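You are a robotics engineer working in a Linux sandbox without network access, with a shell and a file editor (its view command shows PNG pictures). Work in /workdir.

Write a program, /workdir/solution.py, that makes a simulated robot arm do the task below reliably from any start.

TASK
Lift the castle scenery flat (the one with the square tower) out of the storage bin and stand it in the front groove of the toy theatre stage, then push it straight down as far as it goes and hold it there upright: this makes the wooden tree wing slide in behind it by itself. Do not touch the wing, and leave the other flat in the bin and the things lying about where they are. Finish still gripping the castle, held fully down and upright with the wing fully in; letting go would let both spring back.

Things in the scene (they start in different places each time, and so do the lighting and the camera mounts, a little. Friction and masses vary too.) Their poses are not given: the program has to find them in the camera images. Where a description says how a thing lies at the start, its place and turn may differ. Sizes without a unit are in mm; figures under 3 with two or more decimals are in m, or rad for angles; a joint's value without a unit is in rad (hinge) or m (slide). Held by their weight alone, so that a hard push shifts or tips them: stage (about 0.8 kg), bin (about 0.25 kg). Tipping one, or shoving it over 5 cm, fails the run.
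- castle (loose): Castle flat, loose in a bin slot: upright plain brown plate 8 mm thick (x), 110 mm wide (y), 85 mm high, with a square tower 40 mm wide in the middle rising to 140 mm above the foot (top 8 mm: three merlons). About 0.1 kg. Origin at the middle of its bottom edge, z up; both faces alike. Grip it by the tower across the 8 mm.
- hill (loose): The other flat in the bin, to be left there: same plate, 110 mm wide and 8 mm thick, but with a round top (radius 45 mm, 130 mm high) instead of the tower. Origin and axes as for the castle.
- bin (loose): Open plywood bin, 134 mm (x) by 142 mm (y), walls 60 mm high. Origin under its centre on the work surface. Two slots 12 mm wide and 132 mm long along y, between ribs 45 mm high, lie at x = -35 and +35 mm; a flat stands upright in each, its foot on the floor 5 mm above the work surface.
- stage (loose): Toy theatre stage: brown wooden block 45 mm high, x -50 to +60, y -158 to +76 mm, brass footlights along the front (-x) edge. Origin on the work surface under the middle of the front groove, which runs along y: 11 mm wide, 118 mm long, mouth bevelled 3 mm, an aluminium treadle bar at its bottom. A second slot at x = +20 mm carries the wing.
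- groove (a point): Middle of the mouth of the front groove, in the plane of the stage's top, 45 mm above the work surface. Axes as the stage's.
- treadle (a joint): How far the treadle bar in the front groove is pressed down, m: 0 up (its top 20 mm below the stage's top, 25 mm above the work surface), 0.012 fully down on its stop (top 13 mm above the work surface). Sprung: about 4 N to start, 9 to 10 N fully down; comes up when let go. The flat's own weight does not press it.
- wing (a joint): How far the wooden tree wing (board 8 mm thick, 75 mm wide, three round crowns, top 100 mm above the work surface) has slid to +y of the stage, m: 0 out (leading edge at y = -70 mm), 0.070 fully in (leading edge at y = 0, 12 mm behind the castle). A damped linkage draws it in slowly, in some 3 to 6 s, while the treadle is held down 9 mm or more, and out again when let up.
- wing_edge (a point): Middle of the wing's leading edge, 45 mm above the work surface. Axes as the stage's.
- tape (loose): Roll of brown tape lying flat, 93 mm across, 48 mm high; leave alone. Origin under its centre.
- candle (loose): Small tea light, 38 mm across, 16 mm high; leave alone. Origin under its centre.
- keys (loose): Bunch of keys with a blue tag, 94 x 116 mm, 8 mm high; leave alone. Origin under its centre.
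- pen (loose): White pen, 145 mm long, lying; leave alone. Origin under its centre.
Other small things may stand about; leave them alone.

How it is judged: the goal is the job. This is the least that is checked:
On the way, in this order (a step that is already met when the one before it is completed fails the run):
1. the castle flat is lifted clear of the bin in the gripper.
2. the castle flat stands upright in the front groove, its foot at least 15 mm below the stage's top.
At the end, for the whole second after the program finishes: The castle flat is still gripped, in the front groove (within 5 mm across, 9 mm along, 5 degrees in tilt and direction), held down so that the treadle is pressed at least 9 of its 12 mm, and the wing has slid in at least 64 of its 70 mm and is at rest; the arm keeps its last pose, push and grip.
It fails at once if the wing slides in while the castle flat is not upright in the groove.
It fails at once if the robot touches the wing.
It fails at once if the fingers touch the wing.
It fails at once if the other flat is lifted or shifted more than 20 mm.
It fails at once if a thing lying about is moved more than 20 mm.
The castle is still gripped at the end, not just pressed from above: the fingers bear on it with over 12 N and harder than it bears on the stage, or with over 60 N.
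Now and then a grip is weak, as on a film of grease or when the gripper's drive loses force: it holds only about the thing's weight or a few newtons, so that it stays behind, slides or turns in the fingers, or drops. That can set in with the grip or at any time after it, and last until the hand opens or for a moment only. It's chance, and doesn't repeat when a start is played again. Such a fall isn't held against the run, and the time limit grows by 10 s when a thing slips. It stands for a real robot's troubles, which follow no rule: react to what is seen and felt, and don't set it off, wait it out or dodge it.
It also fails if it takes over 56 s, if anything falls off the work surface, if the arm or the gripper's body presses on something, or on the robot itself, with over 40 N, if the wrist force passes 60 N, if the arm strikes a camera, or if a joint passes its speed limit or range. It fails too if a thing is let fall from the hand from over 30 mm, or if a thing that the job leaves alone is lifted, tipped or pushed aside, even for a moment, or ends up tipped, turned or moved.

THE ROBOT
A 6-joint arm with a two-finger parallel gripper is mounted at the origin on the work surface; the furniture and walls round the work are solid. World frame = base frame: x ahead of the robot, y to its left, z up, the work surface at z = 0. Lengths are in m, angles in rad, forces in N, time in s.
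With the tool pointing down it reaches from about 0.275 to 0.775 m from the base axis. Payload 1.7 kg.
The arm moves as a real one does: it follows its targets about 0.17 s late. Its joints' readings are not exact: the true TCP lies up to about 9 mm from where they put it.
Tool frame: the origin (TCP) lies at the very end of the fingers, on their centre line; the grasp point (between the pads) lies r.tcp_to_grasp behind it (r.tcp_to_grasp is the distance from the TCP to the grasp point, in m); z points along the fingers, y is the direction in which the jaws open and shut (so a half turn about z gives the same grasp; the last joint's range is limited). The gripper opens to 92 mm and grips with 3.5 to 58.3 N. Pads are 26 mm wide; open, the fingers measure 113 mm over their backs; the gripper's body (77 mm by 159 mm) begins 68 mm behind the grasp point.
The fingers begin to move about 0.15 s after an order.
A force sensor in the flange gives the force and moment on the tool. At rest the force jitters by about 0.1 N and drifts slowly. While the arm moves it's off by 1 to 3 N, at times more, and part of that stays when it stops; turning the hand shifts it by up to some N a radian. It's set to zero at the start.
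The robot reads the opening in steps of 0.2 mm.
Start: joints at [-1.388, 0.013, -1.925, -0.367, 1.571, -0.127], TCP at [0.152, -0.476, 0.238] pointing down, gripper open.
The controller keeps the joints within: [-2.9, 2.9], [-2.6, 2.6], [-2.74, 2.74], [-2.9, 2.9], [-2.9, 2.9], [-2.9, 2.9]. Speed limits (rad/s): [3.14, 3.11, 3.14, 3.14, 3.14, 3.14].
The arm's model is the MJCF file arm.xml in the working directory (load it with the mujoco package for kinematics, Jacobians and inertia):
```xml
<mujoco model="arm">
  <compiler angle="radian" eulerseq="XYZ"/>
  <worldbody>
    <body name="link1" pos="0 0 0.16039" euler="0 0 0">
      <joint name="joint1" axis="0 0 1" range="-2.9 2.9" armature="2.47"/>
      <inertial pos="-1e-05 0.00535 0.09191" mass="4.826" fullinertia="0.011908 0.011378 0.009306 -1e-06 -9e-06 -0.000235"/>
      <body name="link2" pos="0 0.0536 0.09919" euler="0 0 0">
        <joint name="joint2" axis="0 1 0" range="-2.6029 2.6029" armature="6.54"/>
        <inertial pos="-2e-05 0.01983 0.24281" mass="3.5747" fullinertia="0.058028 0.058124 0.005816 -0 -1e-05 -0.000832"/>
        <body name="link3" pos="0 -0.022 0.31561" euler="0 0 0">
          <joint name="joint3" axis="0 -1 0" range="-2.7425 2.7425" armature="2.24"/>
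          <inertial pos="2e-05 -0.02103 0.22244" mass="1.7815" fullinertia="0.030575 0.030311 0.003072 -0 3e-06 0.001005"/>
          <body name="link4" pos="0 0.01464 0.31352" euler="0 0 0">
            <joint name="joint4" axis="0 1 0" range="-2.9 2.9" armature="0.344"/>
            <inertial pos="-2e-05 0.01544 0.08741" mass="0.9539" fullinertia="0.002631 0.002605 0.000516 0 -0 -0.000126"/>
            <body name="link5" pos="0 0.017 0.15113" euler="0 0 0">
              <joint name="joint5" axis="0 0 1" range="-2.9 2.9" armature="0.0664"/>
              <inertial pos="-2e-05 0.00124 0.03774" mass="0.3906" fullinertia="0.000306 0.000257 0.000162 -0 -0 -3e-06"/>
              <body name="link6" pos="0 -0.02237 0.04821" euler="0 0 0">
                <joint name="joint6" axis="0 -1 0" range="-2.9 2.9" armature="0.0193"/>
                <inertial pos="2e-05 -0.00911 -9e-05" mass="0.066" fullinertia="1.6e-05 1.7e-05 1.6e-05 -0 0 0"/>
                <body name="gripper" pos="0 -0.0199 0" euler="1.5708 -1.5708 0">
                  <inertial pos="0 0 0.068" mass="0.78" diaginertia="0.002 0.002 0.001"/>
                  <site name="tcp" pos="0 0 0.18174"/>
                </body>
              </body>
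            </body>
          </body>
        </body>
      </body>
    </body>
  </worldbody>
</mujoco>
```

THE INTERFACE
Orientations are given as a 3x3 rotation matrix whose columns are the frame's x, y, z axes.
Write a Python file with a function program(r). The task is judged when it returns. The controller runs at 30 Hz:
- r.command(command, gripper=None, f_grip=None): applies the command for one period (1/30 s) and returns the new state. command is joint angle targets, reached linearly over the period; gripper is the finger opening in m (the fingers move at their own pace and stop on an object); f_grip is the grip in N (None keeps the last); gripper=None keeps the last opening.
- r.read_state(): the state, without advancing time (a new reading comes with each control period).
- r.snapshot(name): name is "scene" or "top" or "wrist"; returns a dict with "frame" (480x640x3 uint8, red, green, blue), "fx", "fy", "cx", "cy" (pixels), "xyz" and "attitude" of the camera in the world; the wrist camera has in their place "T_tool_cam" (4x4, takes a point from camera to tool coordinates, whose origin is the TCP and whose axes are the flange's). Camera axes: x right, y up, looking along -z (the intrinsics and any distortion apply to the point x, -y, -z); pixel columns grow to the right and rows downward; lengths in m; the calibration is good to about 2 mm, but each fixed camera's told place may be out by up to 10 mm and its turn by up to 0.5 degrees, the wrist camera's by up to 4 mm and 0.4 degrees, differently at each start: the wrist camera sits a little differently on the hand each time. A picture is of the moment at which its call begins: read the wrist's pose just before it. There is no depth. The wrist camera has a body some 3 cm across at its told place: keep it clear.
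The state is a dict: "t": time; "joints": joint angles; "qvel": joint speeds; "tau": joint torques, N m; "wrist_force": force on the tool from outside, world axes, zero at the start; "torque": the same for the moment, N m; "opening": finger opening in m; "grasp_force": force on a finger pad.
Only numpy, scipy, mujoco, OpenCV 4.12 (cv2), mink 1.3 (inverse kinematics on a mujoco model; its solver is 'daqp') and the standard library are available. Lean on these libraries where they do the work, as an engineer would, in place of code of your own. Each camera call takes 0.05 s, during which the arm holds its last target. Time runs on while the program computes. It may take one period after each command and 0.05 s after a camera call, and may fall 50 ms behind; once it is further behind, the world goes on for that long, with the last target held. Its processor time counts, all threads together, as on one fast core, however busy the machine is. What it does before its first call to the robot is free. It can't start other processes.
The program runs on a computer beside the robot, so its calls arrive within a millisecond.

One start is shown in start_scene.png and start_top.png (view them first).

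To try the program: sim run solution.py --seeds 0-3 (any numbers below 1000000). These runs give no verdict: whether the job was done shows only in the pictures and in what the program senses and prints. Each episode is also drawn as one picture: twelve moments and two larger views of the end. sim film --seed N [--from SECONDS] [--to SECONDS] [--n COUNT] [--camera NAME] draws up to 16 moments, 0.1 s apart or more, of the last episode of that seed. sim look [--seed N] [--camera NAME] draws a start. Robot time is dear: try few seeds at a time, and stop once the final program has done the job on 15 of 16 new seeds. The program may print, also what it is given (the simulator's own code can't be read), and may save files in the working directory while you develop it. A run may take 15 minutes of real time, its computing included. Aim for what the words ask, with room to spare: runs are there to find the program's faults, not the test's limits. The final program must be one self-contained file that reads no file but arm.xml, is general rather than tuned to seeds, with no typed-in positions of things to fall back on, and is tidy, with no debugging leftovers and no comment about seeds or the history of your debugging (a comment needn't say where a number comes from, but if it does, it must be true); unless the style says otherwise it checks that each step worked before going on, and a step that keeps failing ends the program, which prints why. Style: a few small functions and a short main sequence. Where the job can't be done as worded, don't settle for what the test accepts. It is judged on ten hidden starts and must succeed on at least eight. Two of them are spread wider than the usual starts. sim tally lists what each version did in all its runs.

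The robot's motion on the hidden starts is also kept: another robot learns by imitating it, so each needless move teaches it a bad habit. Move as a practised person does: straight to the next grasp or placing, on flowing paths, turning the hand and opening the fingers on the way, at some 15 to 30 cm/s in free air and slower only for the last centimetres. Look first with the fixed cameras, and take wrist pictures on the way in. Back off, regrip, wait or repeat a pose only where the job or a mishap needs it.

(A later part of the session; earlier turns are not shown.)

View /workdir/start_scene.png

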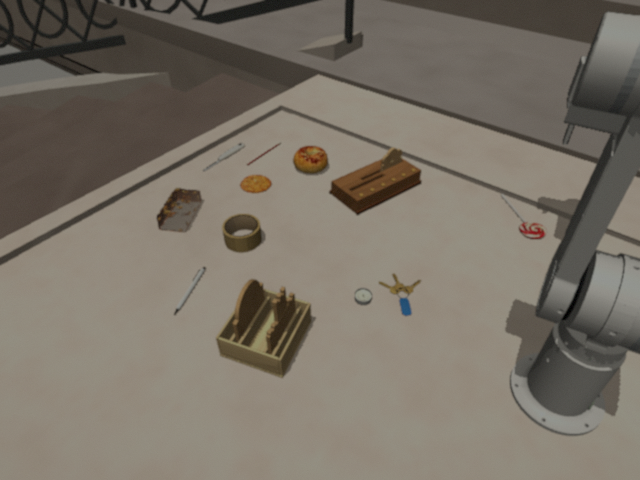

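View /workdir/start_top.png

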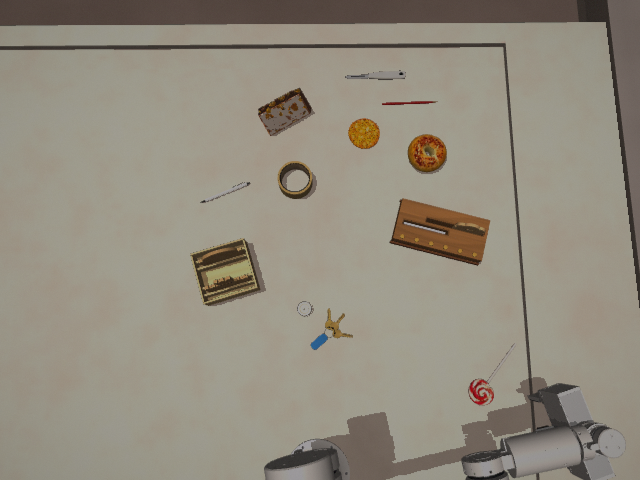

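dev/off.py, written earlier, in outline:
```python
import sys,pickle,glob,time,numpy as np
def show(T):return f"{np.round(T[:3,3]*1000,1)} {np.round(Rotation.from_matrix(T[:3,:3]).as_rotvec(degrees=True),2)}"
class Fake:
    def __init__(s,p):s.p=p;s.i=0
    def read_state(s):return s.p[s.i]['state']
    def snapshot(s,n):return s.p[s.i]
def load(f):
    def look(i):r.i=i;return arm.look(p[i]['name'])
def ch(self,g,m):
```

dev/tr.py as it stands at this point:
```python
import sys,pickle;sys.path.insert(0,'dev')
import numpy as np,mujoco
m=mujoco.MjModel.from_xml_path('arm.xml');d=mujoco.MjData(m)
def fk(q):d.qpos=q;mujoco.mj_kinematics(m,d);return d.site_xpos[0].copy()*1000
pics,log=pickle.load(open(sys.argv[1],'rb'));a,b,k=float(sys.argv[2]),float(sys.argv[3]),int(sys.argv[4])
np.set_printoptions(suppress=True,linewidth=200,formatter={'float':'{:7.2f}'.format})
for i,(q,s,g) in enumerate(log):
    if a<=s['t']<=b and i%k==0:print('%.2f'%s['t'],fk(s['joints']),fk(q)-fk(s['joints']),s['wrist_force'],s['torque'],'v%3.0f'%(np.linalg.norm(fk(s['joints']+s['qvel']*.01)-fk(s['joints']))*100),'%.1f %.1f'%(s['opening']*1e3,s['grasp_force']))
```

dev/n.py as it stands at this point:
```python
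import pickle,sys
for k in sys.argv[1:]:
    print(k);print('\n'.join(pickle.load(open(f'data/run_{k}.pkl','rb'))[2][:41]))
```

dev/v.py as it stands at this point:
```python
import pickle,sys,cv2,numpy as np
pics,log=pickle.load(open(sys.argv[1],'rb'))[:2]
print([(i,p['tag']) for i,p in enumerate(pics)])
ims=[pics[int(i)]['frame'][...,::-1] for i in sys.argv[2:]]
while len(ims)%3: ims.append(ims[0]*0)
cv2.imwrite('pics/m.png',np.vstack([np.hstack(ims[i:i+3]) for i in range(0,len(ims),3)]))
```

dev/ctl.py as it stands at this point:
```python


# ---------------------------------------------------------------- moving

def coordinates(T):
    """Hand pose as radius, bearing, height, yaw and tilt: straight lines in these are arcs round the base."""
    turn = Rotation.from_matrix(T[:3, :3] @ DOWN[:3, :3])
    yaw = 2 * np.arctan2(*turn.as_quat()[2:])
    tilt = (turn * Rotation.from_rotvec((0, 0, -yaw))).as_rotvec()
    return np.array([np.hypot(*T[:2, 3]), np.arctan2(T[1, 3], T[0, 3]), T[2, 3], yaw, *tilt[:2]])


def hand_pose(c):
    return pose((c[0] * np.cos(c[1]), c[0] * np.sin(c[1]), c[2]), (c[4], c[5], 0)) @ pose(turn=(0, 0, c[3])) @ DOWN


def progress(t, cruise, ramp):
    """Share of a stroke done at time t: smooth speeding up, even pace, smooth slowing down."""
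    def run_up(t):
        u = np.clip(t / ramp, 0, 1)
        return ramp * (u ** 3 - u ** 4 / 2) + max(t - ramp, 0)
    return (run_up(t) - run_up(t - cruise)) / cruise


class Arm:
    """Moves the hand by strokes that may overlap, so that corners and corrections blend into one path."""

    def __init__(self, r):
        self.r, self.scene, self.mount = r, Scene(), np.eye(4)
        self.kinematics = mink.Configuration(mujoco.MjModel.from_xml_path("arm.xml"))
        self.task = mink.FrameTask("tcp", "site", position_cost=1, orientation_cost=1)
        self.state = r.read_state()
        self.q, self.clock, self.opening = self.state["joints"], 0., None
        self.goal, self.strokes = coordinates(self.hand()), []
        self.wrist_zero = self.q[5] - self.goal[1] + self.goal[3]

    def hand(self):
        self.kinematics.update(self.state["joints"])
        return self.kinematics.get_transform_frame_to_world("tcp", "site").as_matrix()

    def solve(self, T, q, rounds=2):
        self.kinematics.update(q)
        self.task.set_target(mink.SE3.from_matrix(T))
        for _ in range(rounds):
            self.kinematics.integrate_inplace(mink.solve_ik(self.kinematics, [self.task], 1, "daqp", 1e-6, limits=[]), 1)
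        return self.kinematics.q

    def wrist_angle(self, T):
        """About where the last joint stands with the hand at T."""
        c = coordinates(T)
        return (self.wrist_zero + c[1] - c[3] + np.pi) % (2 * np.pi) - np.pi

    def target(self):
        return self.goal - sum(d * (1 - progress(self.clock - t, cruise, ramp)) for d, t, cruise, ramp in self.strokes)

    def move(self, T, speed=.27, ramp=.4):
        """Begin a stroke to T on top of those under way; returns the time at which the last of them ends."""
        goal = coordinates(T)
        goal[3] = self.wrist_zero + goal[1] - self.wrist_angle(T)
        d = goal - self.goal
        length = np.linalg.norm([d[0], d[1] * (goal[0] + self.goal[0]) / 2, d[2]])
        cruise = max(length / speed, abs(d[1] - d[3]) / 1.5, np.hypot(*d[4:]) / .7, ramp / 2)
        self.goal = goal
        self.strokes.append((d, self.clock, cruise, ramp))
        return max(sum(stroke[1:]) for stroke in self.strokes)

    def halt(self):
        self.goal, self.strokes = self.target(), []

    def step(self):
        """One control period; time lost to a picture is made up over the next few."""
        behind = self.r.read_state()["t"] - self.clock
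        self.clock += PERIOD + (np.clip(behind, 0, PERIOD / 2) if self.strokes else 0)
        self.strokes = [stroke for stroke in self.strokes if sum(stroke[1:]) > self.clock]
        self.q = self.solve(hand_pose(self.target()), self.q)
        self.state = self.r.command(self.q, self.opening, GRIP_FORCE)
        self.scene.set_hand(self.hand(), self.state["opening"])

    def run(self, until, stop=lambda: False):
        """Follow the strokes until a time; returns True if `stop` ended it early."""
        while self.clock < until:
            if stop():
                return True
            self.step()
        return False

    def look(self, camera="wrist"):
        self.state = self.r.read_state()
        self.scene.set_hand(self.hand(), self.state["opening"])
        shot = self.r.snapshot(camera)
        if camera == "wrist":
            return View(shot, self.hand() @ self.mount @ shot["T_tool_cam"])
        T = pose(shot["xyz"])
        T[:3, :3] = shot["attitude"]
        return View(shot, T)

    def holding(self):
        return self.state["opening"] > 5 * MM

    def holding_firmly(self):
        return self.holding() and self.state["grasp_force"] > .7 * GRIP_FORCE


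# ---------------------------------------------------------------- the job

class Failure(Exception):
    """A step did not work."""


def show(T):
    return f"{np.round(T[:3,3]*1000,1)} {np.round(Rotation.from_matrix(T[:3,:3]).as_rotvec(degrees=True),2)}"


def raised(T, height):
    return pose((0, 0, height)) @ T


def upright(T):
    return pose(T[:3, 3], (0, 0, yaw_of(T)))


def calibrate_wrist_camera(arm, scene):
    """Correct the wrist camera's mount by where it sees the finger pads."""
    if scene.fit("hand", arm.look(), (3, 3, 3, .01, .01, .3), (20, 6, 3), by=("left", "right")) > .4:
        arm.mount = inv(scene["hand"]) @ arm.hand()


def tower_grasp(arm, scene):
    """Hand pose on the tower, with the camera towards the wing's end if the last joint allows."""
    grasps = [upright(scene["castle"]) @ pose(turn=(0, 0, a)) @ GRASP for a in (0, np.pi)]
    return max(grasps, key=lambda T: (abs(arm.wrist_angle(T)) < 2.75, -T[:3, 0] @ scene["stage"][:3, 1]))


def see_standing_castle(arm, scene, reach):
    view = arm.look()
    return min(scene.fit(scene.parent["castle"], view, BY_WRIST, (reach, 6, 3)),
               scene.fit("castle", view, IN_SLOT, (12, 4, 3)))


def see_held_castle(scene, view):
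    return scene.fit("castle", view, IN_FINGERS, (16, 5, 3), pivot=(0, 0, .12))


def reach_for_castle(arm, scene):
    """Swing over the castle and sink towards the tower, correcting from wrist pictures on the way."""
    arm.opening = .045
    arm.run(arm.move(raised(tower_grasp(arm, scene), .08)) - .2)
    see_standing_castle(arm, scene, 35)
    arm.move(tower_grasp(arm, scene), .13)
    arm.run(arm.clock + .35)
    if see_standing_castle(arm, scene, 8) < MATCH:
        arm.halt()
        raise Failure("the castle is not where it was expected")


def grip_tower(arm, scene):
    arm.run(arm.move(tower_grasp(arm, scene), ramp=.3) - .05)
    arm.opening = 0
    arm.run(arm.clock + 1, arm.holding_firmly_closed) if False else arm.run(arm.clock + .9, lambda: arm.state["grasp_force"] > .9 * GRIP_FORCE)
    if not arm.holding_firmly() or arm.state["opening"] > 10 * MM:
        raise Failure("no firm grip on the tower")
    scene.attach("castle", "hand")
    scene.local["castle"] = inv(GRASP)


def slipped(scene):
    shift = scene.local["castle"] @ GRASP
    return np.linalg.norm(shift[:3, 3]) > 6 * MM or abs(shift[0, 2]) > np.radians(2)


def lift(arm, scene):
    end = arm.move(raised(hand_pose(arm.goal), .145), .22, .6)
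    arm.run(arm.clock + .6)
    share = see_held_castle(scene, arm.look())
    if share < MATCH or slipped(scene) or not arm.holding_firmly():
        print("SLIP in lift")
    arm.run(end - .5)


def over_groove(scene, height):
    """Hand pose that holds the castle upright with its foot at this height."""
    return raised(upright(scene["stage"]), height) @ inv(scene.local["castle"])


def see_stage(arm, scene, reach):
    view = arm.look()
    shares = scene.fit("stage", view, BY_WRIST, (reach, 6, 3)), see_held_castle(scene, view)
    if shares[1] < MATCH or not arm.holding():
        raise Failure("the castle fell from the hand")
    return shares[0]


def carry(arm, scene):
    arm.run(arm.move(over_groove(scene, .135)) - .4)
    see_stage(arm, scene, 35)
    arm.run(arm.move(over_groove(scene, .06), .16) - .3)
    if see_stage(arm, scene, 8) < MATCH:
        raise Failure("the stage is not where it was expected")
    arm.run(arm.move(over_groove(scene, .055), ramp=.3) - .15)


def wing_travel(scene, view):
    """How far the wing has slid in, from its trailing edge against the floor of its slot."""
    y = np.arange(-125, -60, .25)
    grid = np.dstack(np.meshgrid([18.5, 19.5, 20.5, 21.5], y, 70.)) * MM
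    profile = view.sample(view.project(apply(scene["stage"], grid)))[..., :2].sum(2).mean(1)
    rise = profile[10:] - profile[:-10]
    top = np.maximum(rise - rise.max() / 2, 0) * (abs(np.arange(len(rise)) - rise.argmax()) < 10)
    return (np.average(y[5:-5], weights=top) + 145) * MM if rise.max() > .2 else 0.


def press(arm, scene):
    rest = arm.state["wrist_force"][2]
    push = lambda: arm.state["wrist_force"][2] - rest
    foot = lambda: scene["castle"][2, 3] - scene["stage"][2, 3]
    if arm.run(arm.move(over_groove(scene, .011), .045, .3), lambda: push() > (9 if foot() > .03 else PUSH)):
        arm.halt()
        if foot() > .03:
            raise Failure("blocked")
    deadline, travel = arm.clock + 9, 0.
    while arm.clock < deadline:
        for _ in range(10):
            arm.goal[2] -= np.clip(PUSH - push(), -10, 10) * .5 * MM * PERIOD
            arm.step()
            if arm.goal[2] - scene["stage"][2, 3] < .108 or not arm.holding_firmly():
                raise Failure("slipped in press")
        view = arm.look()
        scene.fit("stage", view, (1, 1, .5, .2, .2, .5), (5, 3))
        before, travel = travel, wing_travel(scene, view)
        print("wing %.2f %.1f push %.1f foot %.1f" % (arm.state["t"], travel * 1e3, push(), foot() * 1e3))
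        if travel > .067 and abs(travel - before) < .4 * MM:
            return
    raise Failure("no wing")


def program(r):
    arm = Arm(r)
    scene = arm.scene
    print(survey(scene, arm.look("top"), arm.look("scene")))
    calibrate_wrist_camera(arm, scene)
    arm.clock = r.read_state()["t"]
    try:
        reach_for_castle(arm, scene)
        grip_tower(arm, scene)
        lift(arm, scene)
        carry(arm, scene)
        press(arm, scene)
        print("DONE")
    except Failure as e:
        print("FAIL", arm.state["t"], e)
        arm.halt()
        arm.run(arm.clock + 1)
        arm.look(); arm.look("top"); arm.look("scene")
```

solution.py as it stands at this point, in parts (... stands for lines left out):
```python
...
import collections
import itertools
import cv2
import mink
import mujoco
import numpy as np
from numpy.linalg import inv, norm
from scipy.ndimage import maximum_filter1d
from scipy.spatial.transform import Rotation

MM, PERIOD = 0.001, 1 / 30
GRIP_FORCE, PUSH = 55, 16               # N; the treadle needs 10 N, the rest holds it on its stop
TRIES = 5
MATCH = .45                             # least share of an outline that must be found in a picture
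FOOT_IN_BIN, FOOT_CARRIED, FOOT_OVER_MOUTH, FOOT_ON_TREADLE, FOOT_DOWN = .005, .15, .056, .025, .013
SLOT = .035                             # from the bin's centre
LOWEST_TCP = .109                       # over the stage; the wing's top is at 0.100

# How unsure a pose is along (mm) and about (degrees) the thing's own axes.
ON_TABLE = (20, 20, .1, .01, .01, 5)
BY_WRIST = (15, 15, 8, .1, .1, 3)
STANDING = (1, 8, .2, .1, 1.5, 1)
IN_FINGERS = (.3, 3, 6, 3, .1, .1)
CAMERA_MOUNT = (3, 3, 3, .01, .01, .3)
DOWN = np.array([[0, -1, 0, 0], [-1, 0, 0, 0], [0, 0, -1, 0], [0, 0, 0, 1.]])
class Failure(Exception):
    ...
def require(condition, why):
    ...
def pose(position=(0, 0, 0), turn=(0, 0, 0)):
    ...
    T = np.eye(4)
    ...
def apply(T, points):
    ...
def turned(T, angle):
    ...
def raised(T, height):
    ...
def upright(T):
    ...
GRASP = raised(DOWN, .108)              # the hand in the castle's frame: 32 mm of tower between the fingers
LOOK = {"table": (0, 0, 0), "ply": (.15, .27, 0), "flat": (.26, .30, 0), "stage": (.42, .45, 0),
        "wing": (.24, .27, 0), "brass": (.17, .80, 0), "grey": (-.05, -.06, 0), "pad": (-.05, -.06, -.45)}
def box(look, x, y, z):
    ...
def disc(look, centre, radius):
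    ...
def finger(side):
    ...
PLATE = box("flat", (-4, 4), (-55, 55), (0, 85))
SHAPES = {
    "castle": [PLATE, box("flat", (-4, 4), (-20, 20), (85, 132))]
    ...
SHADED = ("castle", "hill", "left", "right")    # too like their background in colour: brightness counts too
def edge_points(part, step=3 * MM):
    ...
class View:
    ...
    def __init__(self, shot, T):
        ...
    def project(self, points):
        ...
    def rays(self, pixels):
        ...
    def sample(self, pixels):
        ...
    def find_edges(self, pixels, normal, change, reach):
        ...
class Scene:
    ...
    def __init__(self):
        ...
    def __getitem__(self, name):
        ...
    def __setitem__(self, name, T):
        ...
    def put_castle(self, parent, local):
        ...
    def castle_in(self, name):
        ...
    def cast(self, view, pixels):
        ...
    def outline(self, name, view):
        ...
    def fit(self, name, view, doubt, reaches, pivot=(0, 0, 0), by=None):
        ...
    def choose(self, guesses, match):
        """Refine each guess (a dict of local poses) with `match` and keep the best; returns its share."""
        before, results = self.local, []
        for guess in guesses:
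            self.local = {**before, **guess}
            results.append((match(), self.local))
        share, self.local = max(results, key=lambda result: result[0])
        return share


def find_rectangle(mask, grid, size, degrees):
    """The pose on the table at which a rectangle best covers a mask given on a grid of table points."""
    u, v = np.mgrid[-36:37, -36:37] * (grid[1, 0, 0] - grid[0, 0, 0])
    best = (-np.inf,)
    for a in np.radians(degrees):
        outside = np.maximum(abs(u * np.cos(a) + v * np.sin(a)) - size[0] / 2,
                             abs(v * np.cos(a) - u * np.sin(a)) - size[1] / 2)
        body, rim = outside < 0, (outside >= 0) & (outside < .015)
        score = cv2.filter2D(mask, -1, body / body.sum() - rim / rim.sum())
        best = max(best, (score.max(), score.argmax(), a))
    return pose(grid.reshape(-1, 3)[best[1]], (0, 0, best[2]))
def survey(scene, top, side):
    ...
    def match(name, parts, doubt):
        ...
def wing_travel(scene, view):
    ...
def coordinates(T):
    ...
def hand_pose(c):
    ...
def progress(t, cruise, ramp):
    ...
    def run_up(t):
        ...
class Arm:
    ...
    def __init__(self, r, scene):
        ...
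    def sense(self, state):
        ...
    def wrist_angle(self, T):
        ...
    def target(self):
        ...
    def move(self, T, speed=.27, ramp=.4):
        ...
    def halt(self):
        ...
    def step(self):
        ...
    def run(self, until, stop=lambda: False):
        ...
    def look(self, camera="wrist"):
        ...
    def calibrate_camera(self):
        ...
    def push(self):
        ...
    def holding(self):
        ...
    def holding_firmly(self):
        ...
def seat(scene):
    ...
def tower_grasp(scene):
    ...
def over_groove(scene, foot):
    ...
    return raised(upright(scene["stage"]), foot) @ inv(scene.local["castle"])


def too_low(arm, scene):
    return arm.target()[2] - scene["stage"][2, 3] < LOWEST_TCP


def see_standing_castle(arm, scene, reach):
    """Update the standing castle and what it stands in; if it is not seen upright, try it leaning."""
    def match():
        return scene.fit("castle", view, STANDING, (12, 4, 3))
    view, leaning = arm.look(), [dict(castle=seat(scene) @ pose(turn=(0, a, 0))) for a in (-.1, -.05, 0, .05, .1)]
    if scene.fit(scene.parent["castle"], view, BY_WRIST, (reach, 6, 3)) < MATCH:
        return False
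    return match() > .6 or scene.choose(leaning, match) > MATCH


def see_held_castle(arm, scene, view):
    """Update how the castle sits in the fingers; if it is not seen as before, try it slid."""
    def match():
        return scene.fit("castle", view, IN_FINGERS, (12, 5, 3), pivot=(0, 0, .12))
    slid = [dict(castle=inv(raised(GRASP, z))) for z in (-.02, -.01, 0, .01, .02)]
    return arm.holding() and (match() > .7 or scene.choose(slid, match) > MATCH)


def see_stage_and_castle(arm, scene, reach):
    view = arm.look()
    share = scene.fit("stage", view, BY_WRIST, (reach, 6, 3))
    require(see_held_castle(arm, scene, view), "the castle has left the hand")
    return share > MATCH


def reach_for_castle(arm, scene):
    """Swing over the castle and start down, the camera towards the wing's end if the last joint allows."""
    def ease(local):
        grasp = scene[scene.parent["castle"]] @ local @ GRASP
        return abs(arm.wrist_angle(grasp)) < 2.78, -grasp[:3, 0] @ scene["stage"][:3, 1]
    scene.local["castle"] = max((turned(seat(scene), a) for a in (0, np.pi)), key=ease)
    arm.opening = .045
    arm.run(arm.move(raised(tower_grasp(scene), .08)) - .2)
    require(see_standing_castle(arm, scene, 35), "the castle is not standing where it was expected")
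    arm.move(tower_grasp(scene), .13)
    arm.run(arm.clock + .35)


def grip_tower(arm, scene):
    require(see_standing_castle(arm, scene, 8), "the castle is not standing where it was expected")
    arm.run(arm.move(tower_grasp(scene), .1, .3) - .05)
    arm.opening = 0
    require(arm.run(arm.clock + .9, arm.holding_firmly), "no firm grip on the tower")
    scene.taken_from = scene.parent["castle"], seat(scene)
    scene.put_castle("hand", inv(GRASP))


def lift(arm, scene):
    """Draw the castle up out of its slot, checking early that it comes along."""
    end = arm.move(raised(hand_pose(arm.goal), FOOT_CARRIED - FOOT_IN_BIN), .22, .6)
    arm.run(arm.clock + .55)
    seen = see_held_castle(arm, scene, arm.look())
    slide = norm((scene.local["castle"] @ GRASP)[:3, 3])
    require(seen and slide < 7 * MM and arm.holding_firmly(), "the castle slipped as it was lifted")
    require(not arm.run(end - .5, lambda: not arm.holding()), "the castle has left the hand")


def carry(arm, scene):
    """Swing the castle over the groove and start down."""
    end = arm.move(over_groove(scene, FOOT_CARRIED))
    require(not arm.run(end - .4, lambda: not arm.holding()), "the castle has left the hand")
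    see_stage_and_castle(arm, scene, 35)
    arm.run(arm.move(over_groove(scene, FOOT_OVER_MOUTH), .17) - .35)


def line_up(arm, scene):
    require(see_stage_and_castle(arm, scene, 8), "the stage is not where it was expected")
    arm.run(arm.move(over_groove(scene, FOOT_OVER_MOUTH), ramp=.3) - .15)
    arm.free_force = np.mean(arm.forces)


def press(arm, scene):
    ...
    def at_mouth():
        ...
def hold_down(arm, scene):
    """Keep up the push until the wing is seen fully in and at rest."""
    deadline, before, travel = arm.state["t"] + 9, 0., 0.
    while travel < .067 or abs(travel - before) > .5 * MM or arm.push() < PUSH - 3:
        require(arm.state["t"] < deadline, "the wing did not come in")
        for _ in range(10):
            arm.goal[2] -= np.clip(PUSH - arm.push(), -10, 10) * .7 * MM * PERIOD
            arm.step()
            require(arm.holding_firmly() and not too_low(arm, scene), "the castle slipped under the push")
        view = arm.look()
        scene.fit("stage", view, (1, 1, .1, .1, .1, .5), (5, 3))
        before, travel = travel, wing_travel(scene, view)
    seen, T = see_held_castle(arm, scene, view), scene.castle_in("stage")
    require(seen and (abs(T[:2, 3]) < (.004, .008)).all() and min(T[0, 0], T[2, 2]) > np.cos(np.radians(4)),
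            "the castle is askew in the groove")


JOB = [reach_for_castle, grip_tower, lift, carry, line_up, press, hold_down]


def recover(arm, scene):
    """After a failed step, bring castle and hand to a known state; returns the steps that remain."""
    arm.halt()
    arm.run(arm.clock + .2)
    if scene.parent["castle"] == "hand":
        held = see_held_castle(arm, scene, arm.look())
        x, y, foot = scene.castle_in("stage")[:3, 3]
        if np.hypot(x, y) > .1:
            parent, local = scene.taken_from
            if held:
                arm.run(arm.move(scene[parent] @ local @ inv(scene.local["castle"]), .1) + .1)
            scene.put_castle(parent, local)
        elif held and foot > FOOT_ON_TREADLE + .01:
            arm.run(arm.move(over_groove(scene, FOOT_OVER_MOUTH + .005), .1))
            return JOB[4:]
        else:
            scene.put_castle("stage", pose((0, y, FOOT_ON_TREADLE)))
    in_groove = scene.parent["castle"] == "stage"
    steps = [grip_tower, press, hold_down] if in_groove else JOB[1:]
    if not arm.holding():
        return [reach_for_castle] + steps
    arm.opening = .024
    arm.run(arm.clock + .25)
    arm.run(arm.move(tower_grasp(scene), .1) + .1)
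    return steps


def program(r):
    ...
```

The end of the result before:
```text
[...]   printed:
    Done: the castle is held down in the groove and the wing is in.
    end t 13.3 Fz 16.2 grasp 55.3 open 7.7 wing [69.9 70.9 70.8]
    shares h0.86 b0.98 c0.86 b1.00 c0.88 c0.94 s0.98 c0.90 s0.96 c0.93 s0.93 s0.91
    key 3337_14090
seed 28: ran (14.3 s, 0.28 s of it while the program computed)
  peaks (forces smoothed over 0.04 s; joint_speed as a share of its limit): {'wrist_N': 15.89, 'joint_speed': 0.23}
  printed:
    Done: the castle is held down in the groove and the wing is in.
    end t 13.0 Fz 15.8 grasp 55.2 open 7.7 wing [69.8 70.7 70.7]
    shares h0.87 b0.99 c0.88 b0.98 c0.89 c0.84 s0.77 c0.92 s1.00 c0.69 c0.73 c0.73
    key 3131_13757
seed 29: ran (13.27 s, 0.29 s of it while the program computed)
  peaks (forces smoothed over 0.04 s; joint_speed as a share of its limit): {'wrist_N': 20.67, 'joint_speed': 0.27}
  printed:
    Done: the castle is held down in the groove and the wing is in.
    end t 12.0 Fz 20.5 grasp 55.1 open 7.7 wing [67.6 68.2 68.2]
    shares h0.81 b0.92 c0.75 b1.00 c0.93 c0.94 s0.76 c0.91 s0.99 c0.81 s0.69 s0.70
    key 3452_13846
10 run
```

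```bash
cd /workdir; cat > dev/replay.py <<'E'
import sys;sys.path.insert(0,'dev')
from off import *
def draw(sc,v,f,names,z=2):
    im=cv2.resize((255*(f[...,::-1]/170.)**.6).clip(0,255).astype('u1'),None,fx=z,fy=z,interpolation=cv2.INTER_CUBIC)
    for n in names:
        P,N,C=sc.outline(n,v)
        if len(P)<2:continue
        u=v.project(P);g,fo=v.find_edges(u,N,C,3)
        for a,ok in zip(u,fo&(abs(g)<1.2)): cv2.circle(im,tuple(np.round((a+.5)*z-.5).astype(int)),1,(0,255,0) if ok else (0,0,255),-1)
    return im
if __name__=='__main__':
  rows=[]
  for k in sys.argv[1:]:
    p,r,arm,look=load(f'data/run_{k}.pkl');sc=arm.scene;survey(sc,look(0),look(1));r.i=2;arm.calibrate_camera();o=[];print(k)
    for i in(3,4,5,6,7,8):
        r.i=i
        if i<5: see_standing_castle(arm,sc,35 if i==3 else 8);N=['bin','castle']
        if i==5: sc.put_castle('hand',inv(GRASP));see_held_castle(arm,sc,look(i));N=['castle']
        if i>5: see_stage_and_castle(arm,sc,35 if i==6 else 8);N=['stage','castle']
        print(i,show(sc[N[0]]),show(sc.local['castle']@(GRASP if i>4 else np.eye(4))))
        o.append(draw(sc,look(i),p[i]['frame'],N)[200:800 ,540:860] if i not in(6,) else draw(sc,look(i),p[i]['frame'],N)[:600,540:860])
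    rows.append(np.hstack(o))
  cv2.imwrite('pics/m.png',np.vstack(rows))
E
python dev/replay.py 3503_14004 3190_13908 3452_13846; python dev/tr.py data/run_3452_13846.pkl 3.0 10 3
```

View /workdir/pics/m.png

```text
[0.77 0.18] [0.43 0.64 0.18 0.14] 3503_14004
3 [468.2 137.3   3. ] [-0.03 -0.03 17.28] [35.3 -4.4  5. ] [-0.01 -0.65 -0.26]
4 [468.1 137.3   3.2] [-0.07 -0.05 17.41] [35.5 -4.9  5. ] [-0.01 -0.87 -0.09]
[0.28 0.57 0.56 0.55 0.44] 5 [499.7 142.5  33.9] [ 0.17  0.58 17.39] [ 0.3  0.1 -1.1] [ 0.   -0.17  0.01]
6 [480.8 -66.2  -9.8] [0.   0.01 0.88] [ 0.3  0.  -0.9] [-0.04 -0.13  0.02]
[0.65 0.63 0.63 0.56 0.36] 7 [484.4 -69.6   5.2] [0.01 0.02 0.83] [ 0.3 -0.1 -2.2] [-0.04  0.13  0.02]
[0.51 0.55 0.55 0.56 0.52] 8 [484.4 -70.2   5.9] [ 0.01 -0.07  0.9 ] [-0.2  0.3 -3.7] [-0.02  0.75  0.03]
[0.75 0.26] [0.71 0.47 0.22 0.2 ] 3190_13908
[0.32 0.51 0.53 0.53 0.3 ] 3 [515.7 122.4  -0.2] [  0.03  -0.01 -36.87] [-36.1  -4.8   5.1] [ 0.02 -0.16  0.31]
4 [515.3 119.    2.7] [  0.11  -0.06 -36.75] [-35.1  -4.4   5. ] [ 0.08 -0.53 -0.01]
5 [481.1 135.5  33.2] [  0.22   0.36 -36.77] [ 1.4  0.  -0.9] [-0.01 -0.49  0.  ]
6 [ 599.2 -194.2    7.7] [ 0.01 -0.04  8.81] [ 1.2  0.1 -0.6] [-0.09 -0.67 -0.04]
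7 [ 598.1 -189.     3.9] [ 0.01 -0.1   8.42] [ 1.6  0.  -1.4] [-0.03 -0.65 -0.02]
8 [ 599.4 -189.6    7.2] [-0.03 -0.11  8.01] [ 1.7  0.2 -1.7] [-0.09 -0.61  0.03]
[0.86 0.26] [0.82 0.49 0.21 0.14] 3452_13846
3 [534.8  83.2   4.1] [-0.02 -0.    7.36] [-34.8  -5.4   5. ] [ 0.01 -0.63  0.65]
4 [535.3  79.3   3.5] [-0.03 -0.02  7.42] [-34.8  -2.6   5. ] [-0.04 -0.65  0.46]
5 [497.5  72.1  32.8] [-0.16  0.59  7.51] [0.1 0.  0.2] [-0.02  0.19 -0.05]
6 [ 598.8 -164.4    6.8] [-0.   -0.03 -9.42] [ 0.1  0.  -0.1] [-0.09 -0.25 -0.1 ]
7 [ 599.1 -160.7    4.2] [-0.01  0.01 -9.39] [ 0.6 -0.1 -1.3] [-0.09 -0.24 -0.11]
8 [ 600.5 -160.9    7. ] [-0.04  0.01 -9.61] [ 0.5  0.  -1. ] [-0.16 -0.02 -0.05]
Traceback (most recent call last):
  File "/workdir/dev/tr.py", line 5, in <module>
    pics,log=pickle.load(open(sys.argv[1],'rb'));a,b,k=float(sys.argv[2]),float(sys.argv[3]),int(sys.argv[4])
    ^^^^^^^^
ValueError: too many values to unpack (expected 2)
```

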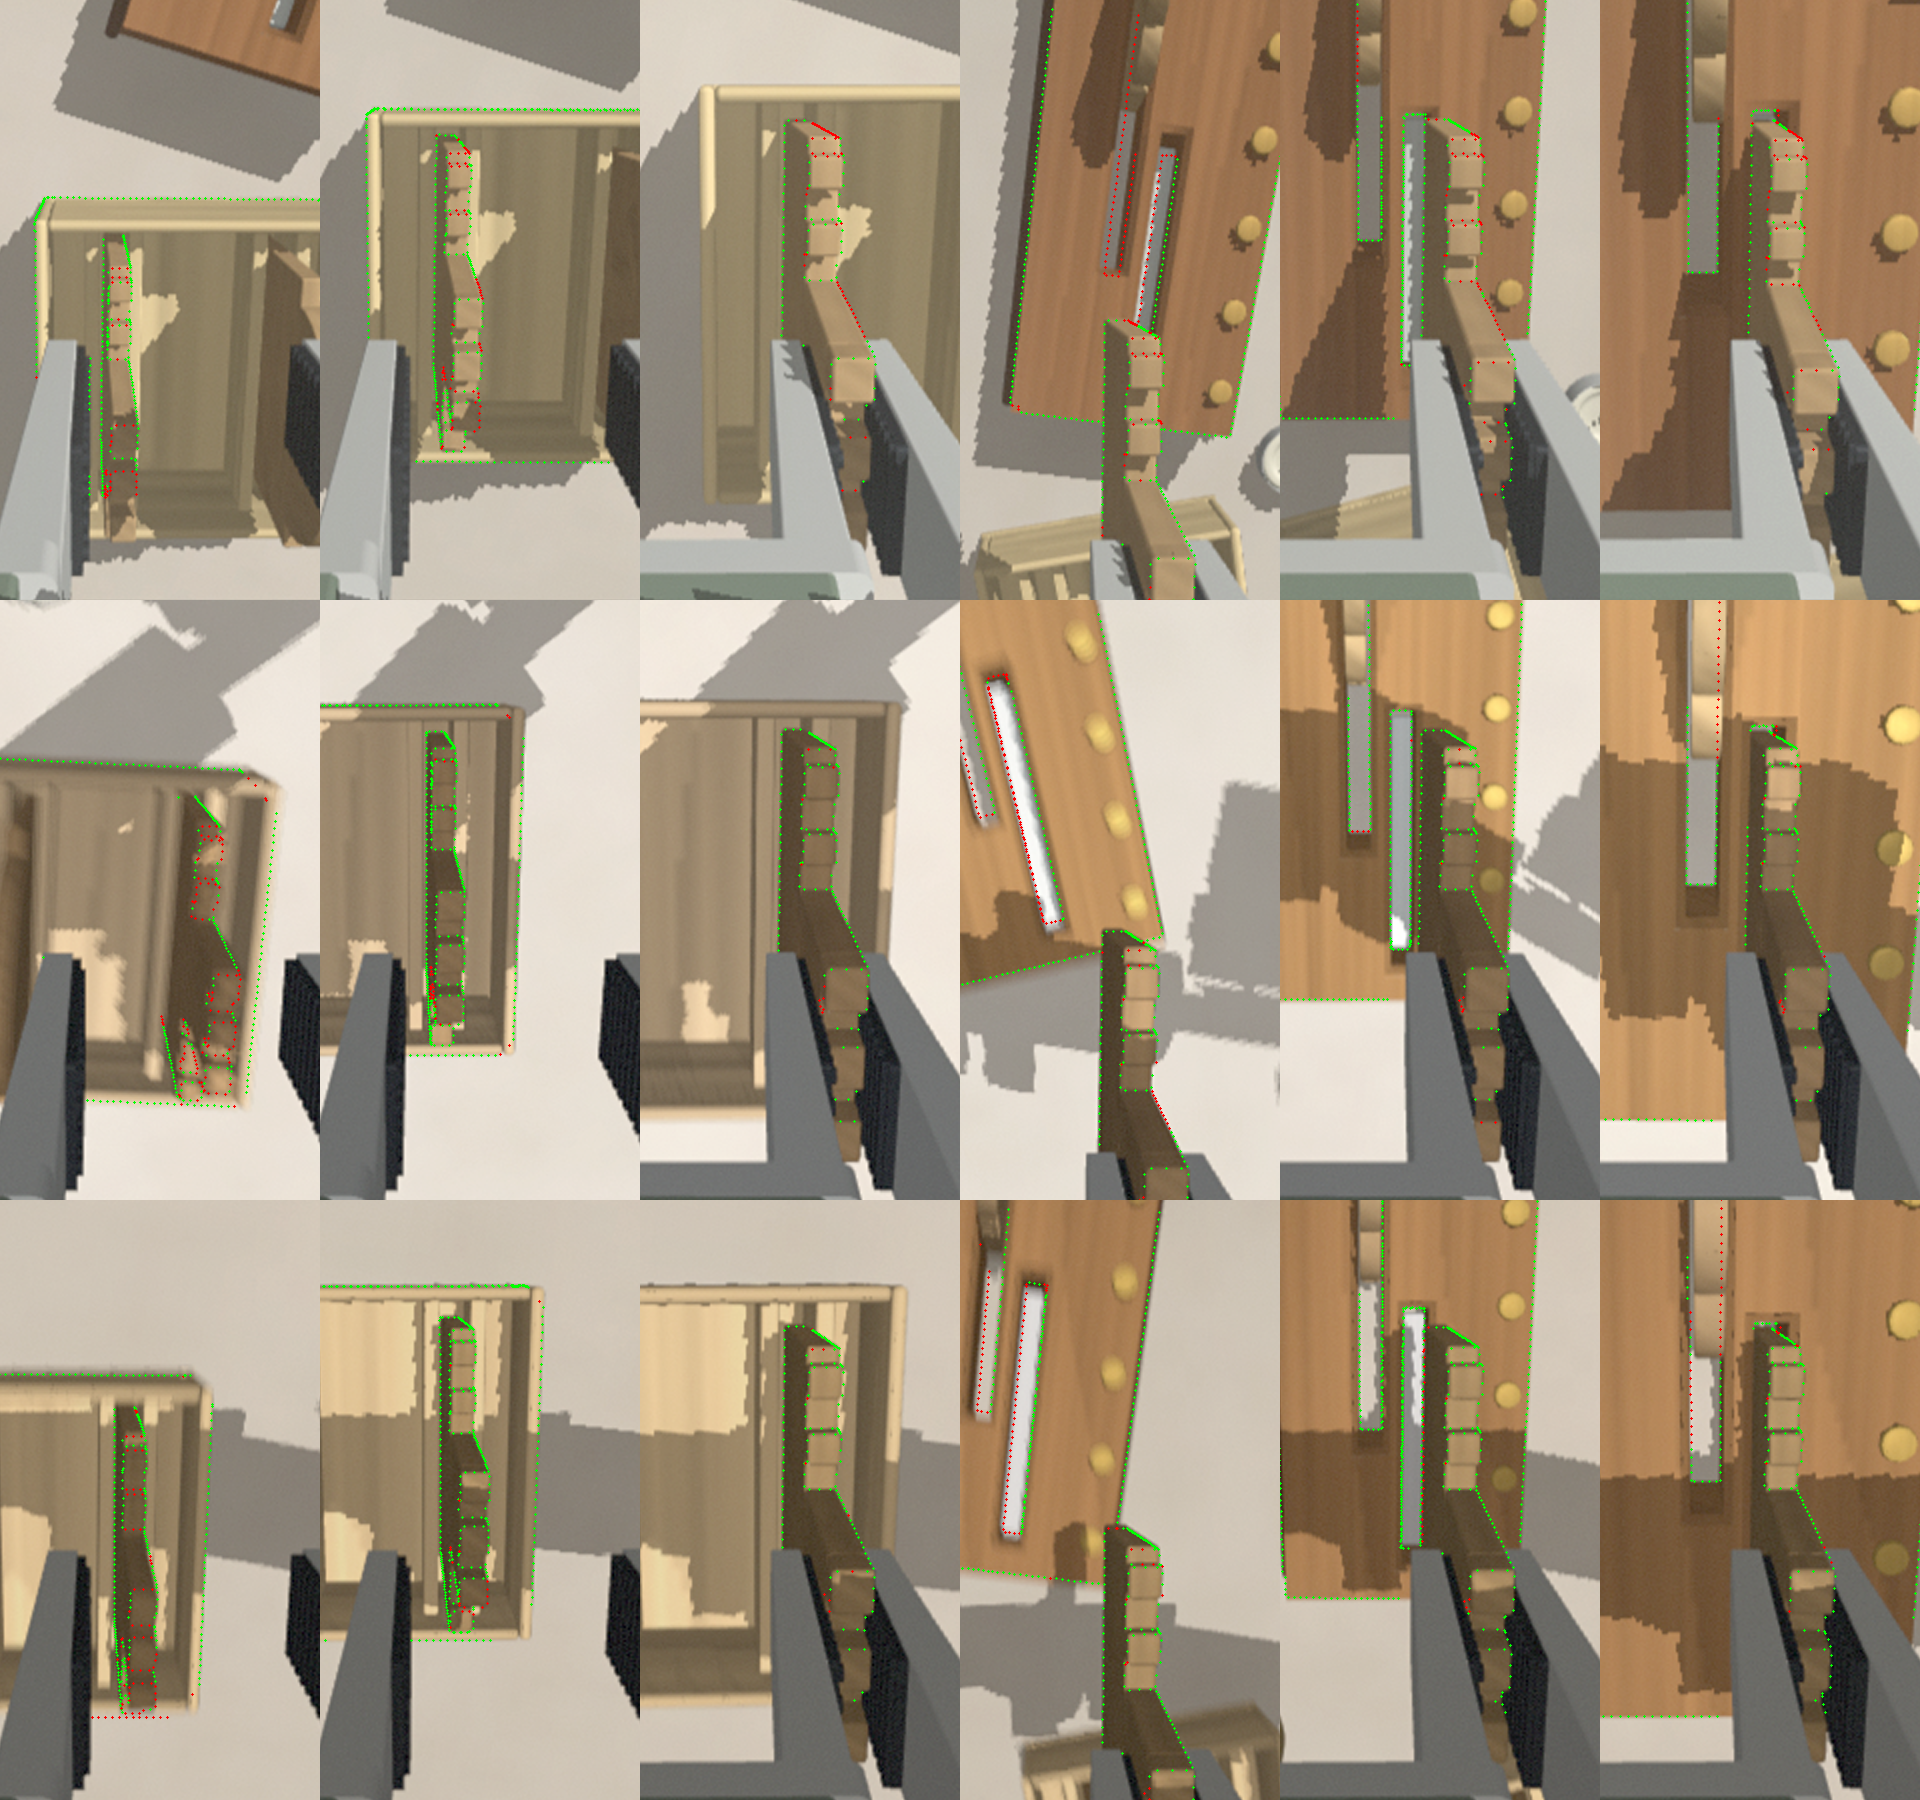

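```bash
cd /workdir; sed -i "s/'rb'));a,b,k/'rb'))[:2];a,b,k/" dev/tr.py; python - <<'E'
s=open('solution.py').read()
def rep(a,b):
    global s
    assert s.count(a)==1,a
    s=s.replace(a,b)
rep('''        return share


def find_rectangle''','''        return share

    def track(self, match, others):
        """Refine the present poses with `match`; if they fit poorly, adopt a clearly better one of `others`."""
        share, present = match(), self.local
        if share < .7:
            best = self.choose(others, match)
            if best > share + .1:
                return best
            self.local = present
        return share


def find_rectangle''')
i=s.index('def see_standing_castle');j=s.index('def reach_for_castle')
s=s[:i]+'''def see_standing_castle(arm, scene, reach):
    """Update the standing castle, which may lean, and what it stands in; returns whether both were seen."""
    view, leaning = arm.look(), [dict(castle=seat(scene) @ pose(turn=(0, a, 0))) for a in (-.1, -.05, .05, .1)]
    return (scene.fit(scene.parent["castle"], view, BY_WRIST, (reach, 6, 3)) > MATCH
            and scene.track(lambda: scene.fit("castle", view, STANDING, (12, 4, 3)), leaning) > MATCH)


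def see_held_castle(scene, view):
    """Update how the castle sits in the fingers, where it may have slid."""
    slid = [dict(castle=inv(raised(GRASP, z))) for z in (-.02, -.01, .01, .02)]
    scene.track(lambda: scene.fit("castle", view, IN_FINGERS, (12, 5, 3), pivot=(0, 0, .12)), slid)


def see_stage_and_castle(arm, scene, reach):
    require(arm.holding(), "the castle has left the hand")
    view = arm.look()
    share = scene.fit("stage", view, BY_WRIST, (reach, 6, 3))
    see_held_castle(scene, view)
    return share > MATCH


'''+s[j:]
rep('''    require(see_standing_castle(arm, scene, 35), "the castle is not standing where it was expected")
''','''    see_standing_castle(arm, scene, 35)
''')
rep('see_standing_castle(arm, scene, 8)','see_standing_castle(arm, scene, 14)')
rep('see_stage_and_castle(arm, scene, 8)','see_stage_and_castle(arm, scene, 14)')
rep('seen = see_held_castle(arm, scene, arm.look())\n    slide','see_held_castle(scene, arm.look())\n    slide')
rep('seen and slide','slide')
rep('FOOT_OVER_MOUTH), .17) - .35)','FOOT_OVER_MOUTH), .17) - .15)')
rep('ramp=.3) - .15)\n    arm.free','ramp=.25) - .1)\n    arm.free')
rep('(1, 1, .1, .1, .1, .5), (5, 3)','(1, 1, 2, .1, .1, .5), (5, 3)')
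rep('''    seen, T = see_held_castle(arm, scene, view), scene.castle_in("stage")
    require(seen and (''','''    see_held_castle(scene, view)
    T = scene.castle_in("stage")
    require((''')
rep('MATCH = .45 ','MATCH = .4  ')
i=s.index('def recover')
s=s[:i]+'''def stand_castle(arm, scene):
    """Have the castle supported again, in the groove or back in its slot, so that it can be gripped anew."""
    x, y, _ = scene.castle_in("stage")[:3, 3]
    if np.hypot(x, y) < .03:
        return scene.put_castle("stage", pose((0, y, FOOT_ON_TREADLE)))
    parent, local = scene.taken_from
    require(norm((scene.castle_in(parent) - local)[:2, 3]) < .03, "the castle fell on the way and is not standing")
    if arm.holding():
        arm.free_force = np.mean(arm.forces)
        arm.run(arm.move(scene[parent] @ local @ inv(scene.local["castle"]), .08), lambda: arm.push() > 8)
        arm.halt()
    scene.put_castle(parent, local)


def recover(arm, scene):
    """After a failed step, bring castle and hand to a known state; returns the steps that remain."""
    arm.halt()
    arm.run(arm.clock + .2)
    if scene.parent["castle"] == "hand":
        if arm.holding():
            see_held_castle(scene, arm.look())
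            x, y, foot = scene.castle_in("stage")[:3, 3]
            if np.hypot(x, y) < .05 and foot > FOOT_ON_TREADLE + .01:
                arm.run(arm.move(over_groove(scene, FOOT_OVER_MOUTH + .005), .1))
                return [line_up, press, hold_down]
        stand_castle(arm, scene)
    steps = [grip_tower, press, hold_down] if scene.parent["castle"] == "stage" else JOB[1:]
    if not arm.holding():
        return [reach_for_castle] + steps
    arm.opening = .024
    arm.run(arm.clock + .25)
    arm.run(arm.move(tower_grasp(scene), .1) + .1)
    return steps


def do_job(arm, scene):
    steps = JOB
    for tries_left in reversed(range(TRIES)):
        try:
            for step in steps:
                step(arm, scene)
            return
        except Failure as why:
            require(tries_left, why)
            print(f"Mishap at {arm.state['t']:.1f} s: {why}.")
            steps = recover(arm, scene)


def program(r):
    scene = Scene()
    arm = Arm(r, scene)
    try:
        require(survey(scene, arm.look("top"), arm.look("scene")), "the stage and the bin were not both found")
        arm.calibrate_camera()
        do_job(arm, scene)
        print("Done: the castle is held down in the groove and the wing is in.")
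    except Failure as why:
        print(f"Stopped: {why}.")
'''
open('solution.py','w').write(s)
E
cat > dev/meddle.py <<'E'


import os
def _inject(name, kind, delay, dur=99):
    """fault injection for development only"""
    st = dict(t0=None, done=False)
    step = globals()[name]
    def wrapped(arm, scene):
        if st['t0'] is None: st['t0'] = arm.state['t'] + delay
        return step(arm, scene)
    JOB[JOB.index(step)] = wrapped
    def meddle(r, log, q, g, f):
        t = r.read_state()['t']
        if st['t0'] is not None and t >= st['t0'] and not st['done']:
            if (g or 0) > .01 or t > st['t0'] + dur: st['done'] = True; st['t1'] = t
            elif kind in ('drive', 'grease'): f = 3.5
            elif kind == 'open': g = .0085
        return q, g, f
    globals()['MEDDLE'] = meddle
    if kind != 'drive':
        hf = Arm.holding_firmly
        Arm.holding_firmly = lambda s: s.holding() if st['t0'] is not None and (not st['done'] or s.state['t'] < st['t1'] + .4) and s.state['t'] > st['t0'] and s.state['opening'] < .0087 else hf(s)
E
mk(){ cat solution.py dev/meddle.py > dev/run.py; echo "$1" >> dev/run.py; cat dev/wrap.py >> dev/run.py; echo "== $1"; sim run dev/run.py --seeds $2 | grep -v 'run$'; }; declare -f mk > dev/mk.sh
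mk "_inject('carry','grease',.3)" 20
mk "_inject('lift','open',0,.6)" 26
mk "_inject('hold_down','drive',1.5)" 29
mk "_inject('carry','open',.6,.06)" 22
```

```text
== _inject('carry','grease',.3)
seed 20: ran (17.61 s, 0.34 s of it while the program computed)
  peaks (forces smoothed over 0.04 s; joint_speed as a share of its limit): {'wrist_N': 16.28, 'joint_speed': 0.26}
  printed:
    Mishap at 11.0 s: the castle slipped under the push.
    Done: the castle is held down in the groove and the wing is in.
    end t 16.3 Fz 15.6 grasp 55.2 open 7.7 wing [67.3 70.5 70.4]
    shares h0.83 b0.98 c0.79 b0.99 c0.74 c0.56 c0.28 c0.57 c0.54 c0.43 s0.65 c0.74
    key 3503_14004
seed 20 drawn, picture: /workdir/pics/film_48_20.png
== _inject('lift','open',0,.6)
seed 26: ran (17.29 s, 0.24 s of it while the program computed)
  peaks (forces smoothed over 0.04 s; joint_speed as a share of its limit): {'wrist_N': 37.0, 'joint_speed': 0.33}
  printed:
    Mishap at 5.4 s: the castle slipped as it was lifted.
    Done: the castle is held down in the groove and the wing is in.
    end t 16.0 Fz 13.9 grasp 55.1 open 7.7 wing [70.  70.7 70.7]
    shares h0.83 b0.86 c0.54 c0.32 c0.48 c0.52 c0.24 b0.99 c0.90 c0.82 c0.43 c0.38
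    key 3190_13908
seed 26 drawn, picture: /workdir/pics/film_49_26.png
== _inject('hold_down','drive',1.5)
seed 29: ran (17.04 s, 0.24 s of it while the program computed)
  peaks (forces smoothed over 0.04 s; joint_speed as a share of its limit): {'wrist_N': 15.95, 'joint_speed': 0.27}
  printed:
    Mishap at 10.2 s: the castle slipped under the push.
    Done: the castle is held down in the groove and the wing is in.
    end t 15.7 Fz 14.7 grasp 55.2 open 7.7 wing [67.7 69.8 69.8]
    shares h0.81 b0.92 c0.75 b1.00 c0.92 c0.93 s0.76 c0.92 s0.92 c0.94 s0.80 s0.79
    key 3452_13846
seed 29 drawn, picture: /workdir/pics/film_50_29.png
== _inject('carry','open',.6,.06)
seed 22: ran (13.64 s, 0.23 s of it while the program computed)
  peaks (forces smoothed over 0.04 s; joint_speed as a share of its limit): {'wrist_N': 15.34, 'joint_speed': 0.25}
  printed:
    Done: the castle is held down in the groove and the wing is in.
    end t 12.3 Fz 14.9 grasp 55.2 open 7.5 wing [68.3 70.1 70. ]
    shares h0.82 b1.00 c0.83 b1.00 c0.92 c0.96 s0.97 c0.77 s0.99 c0.89 s0.89 s0.90
    key 3434_14085
seed 22 drawn, picture: /workdir/pics/film_51_22.png
```

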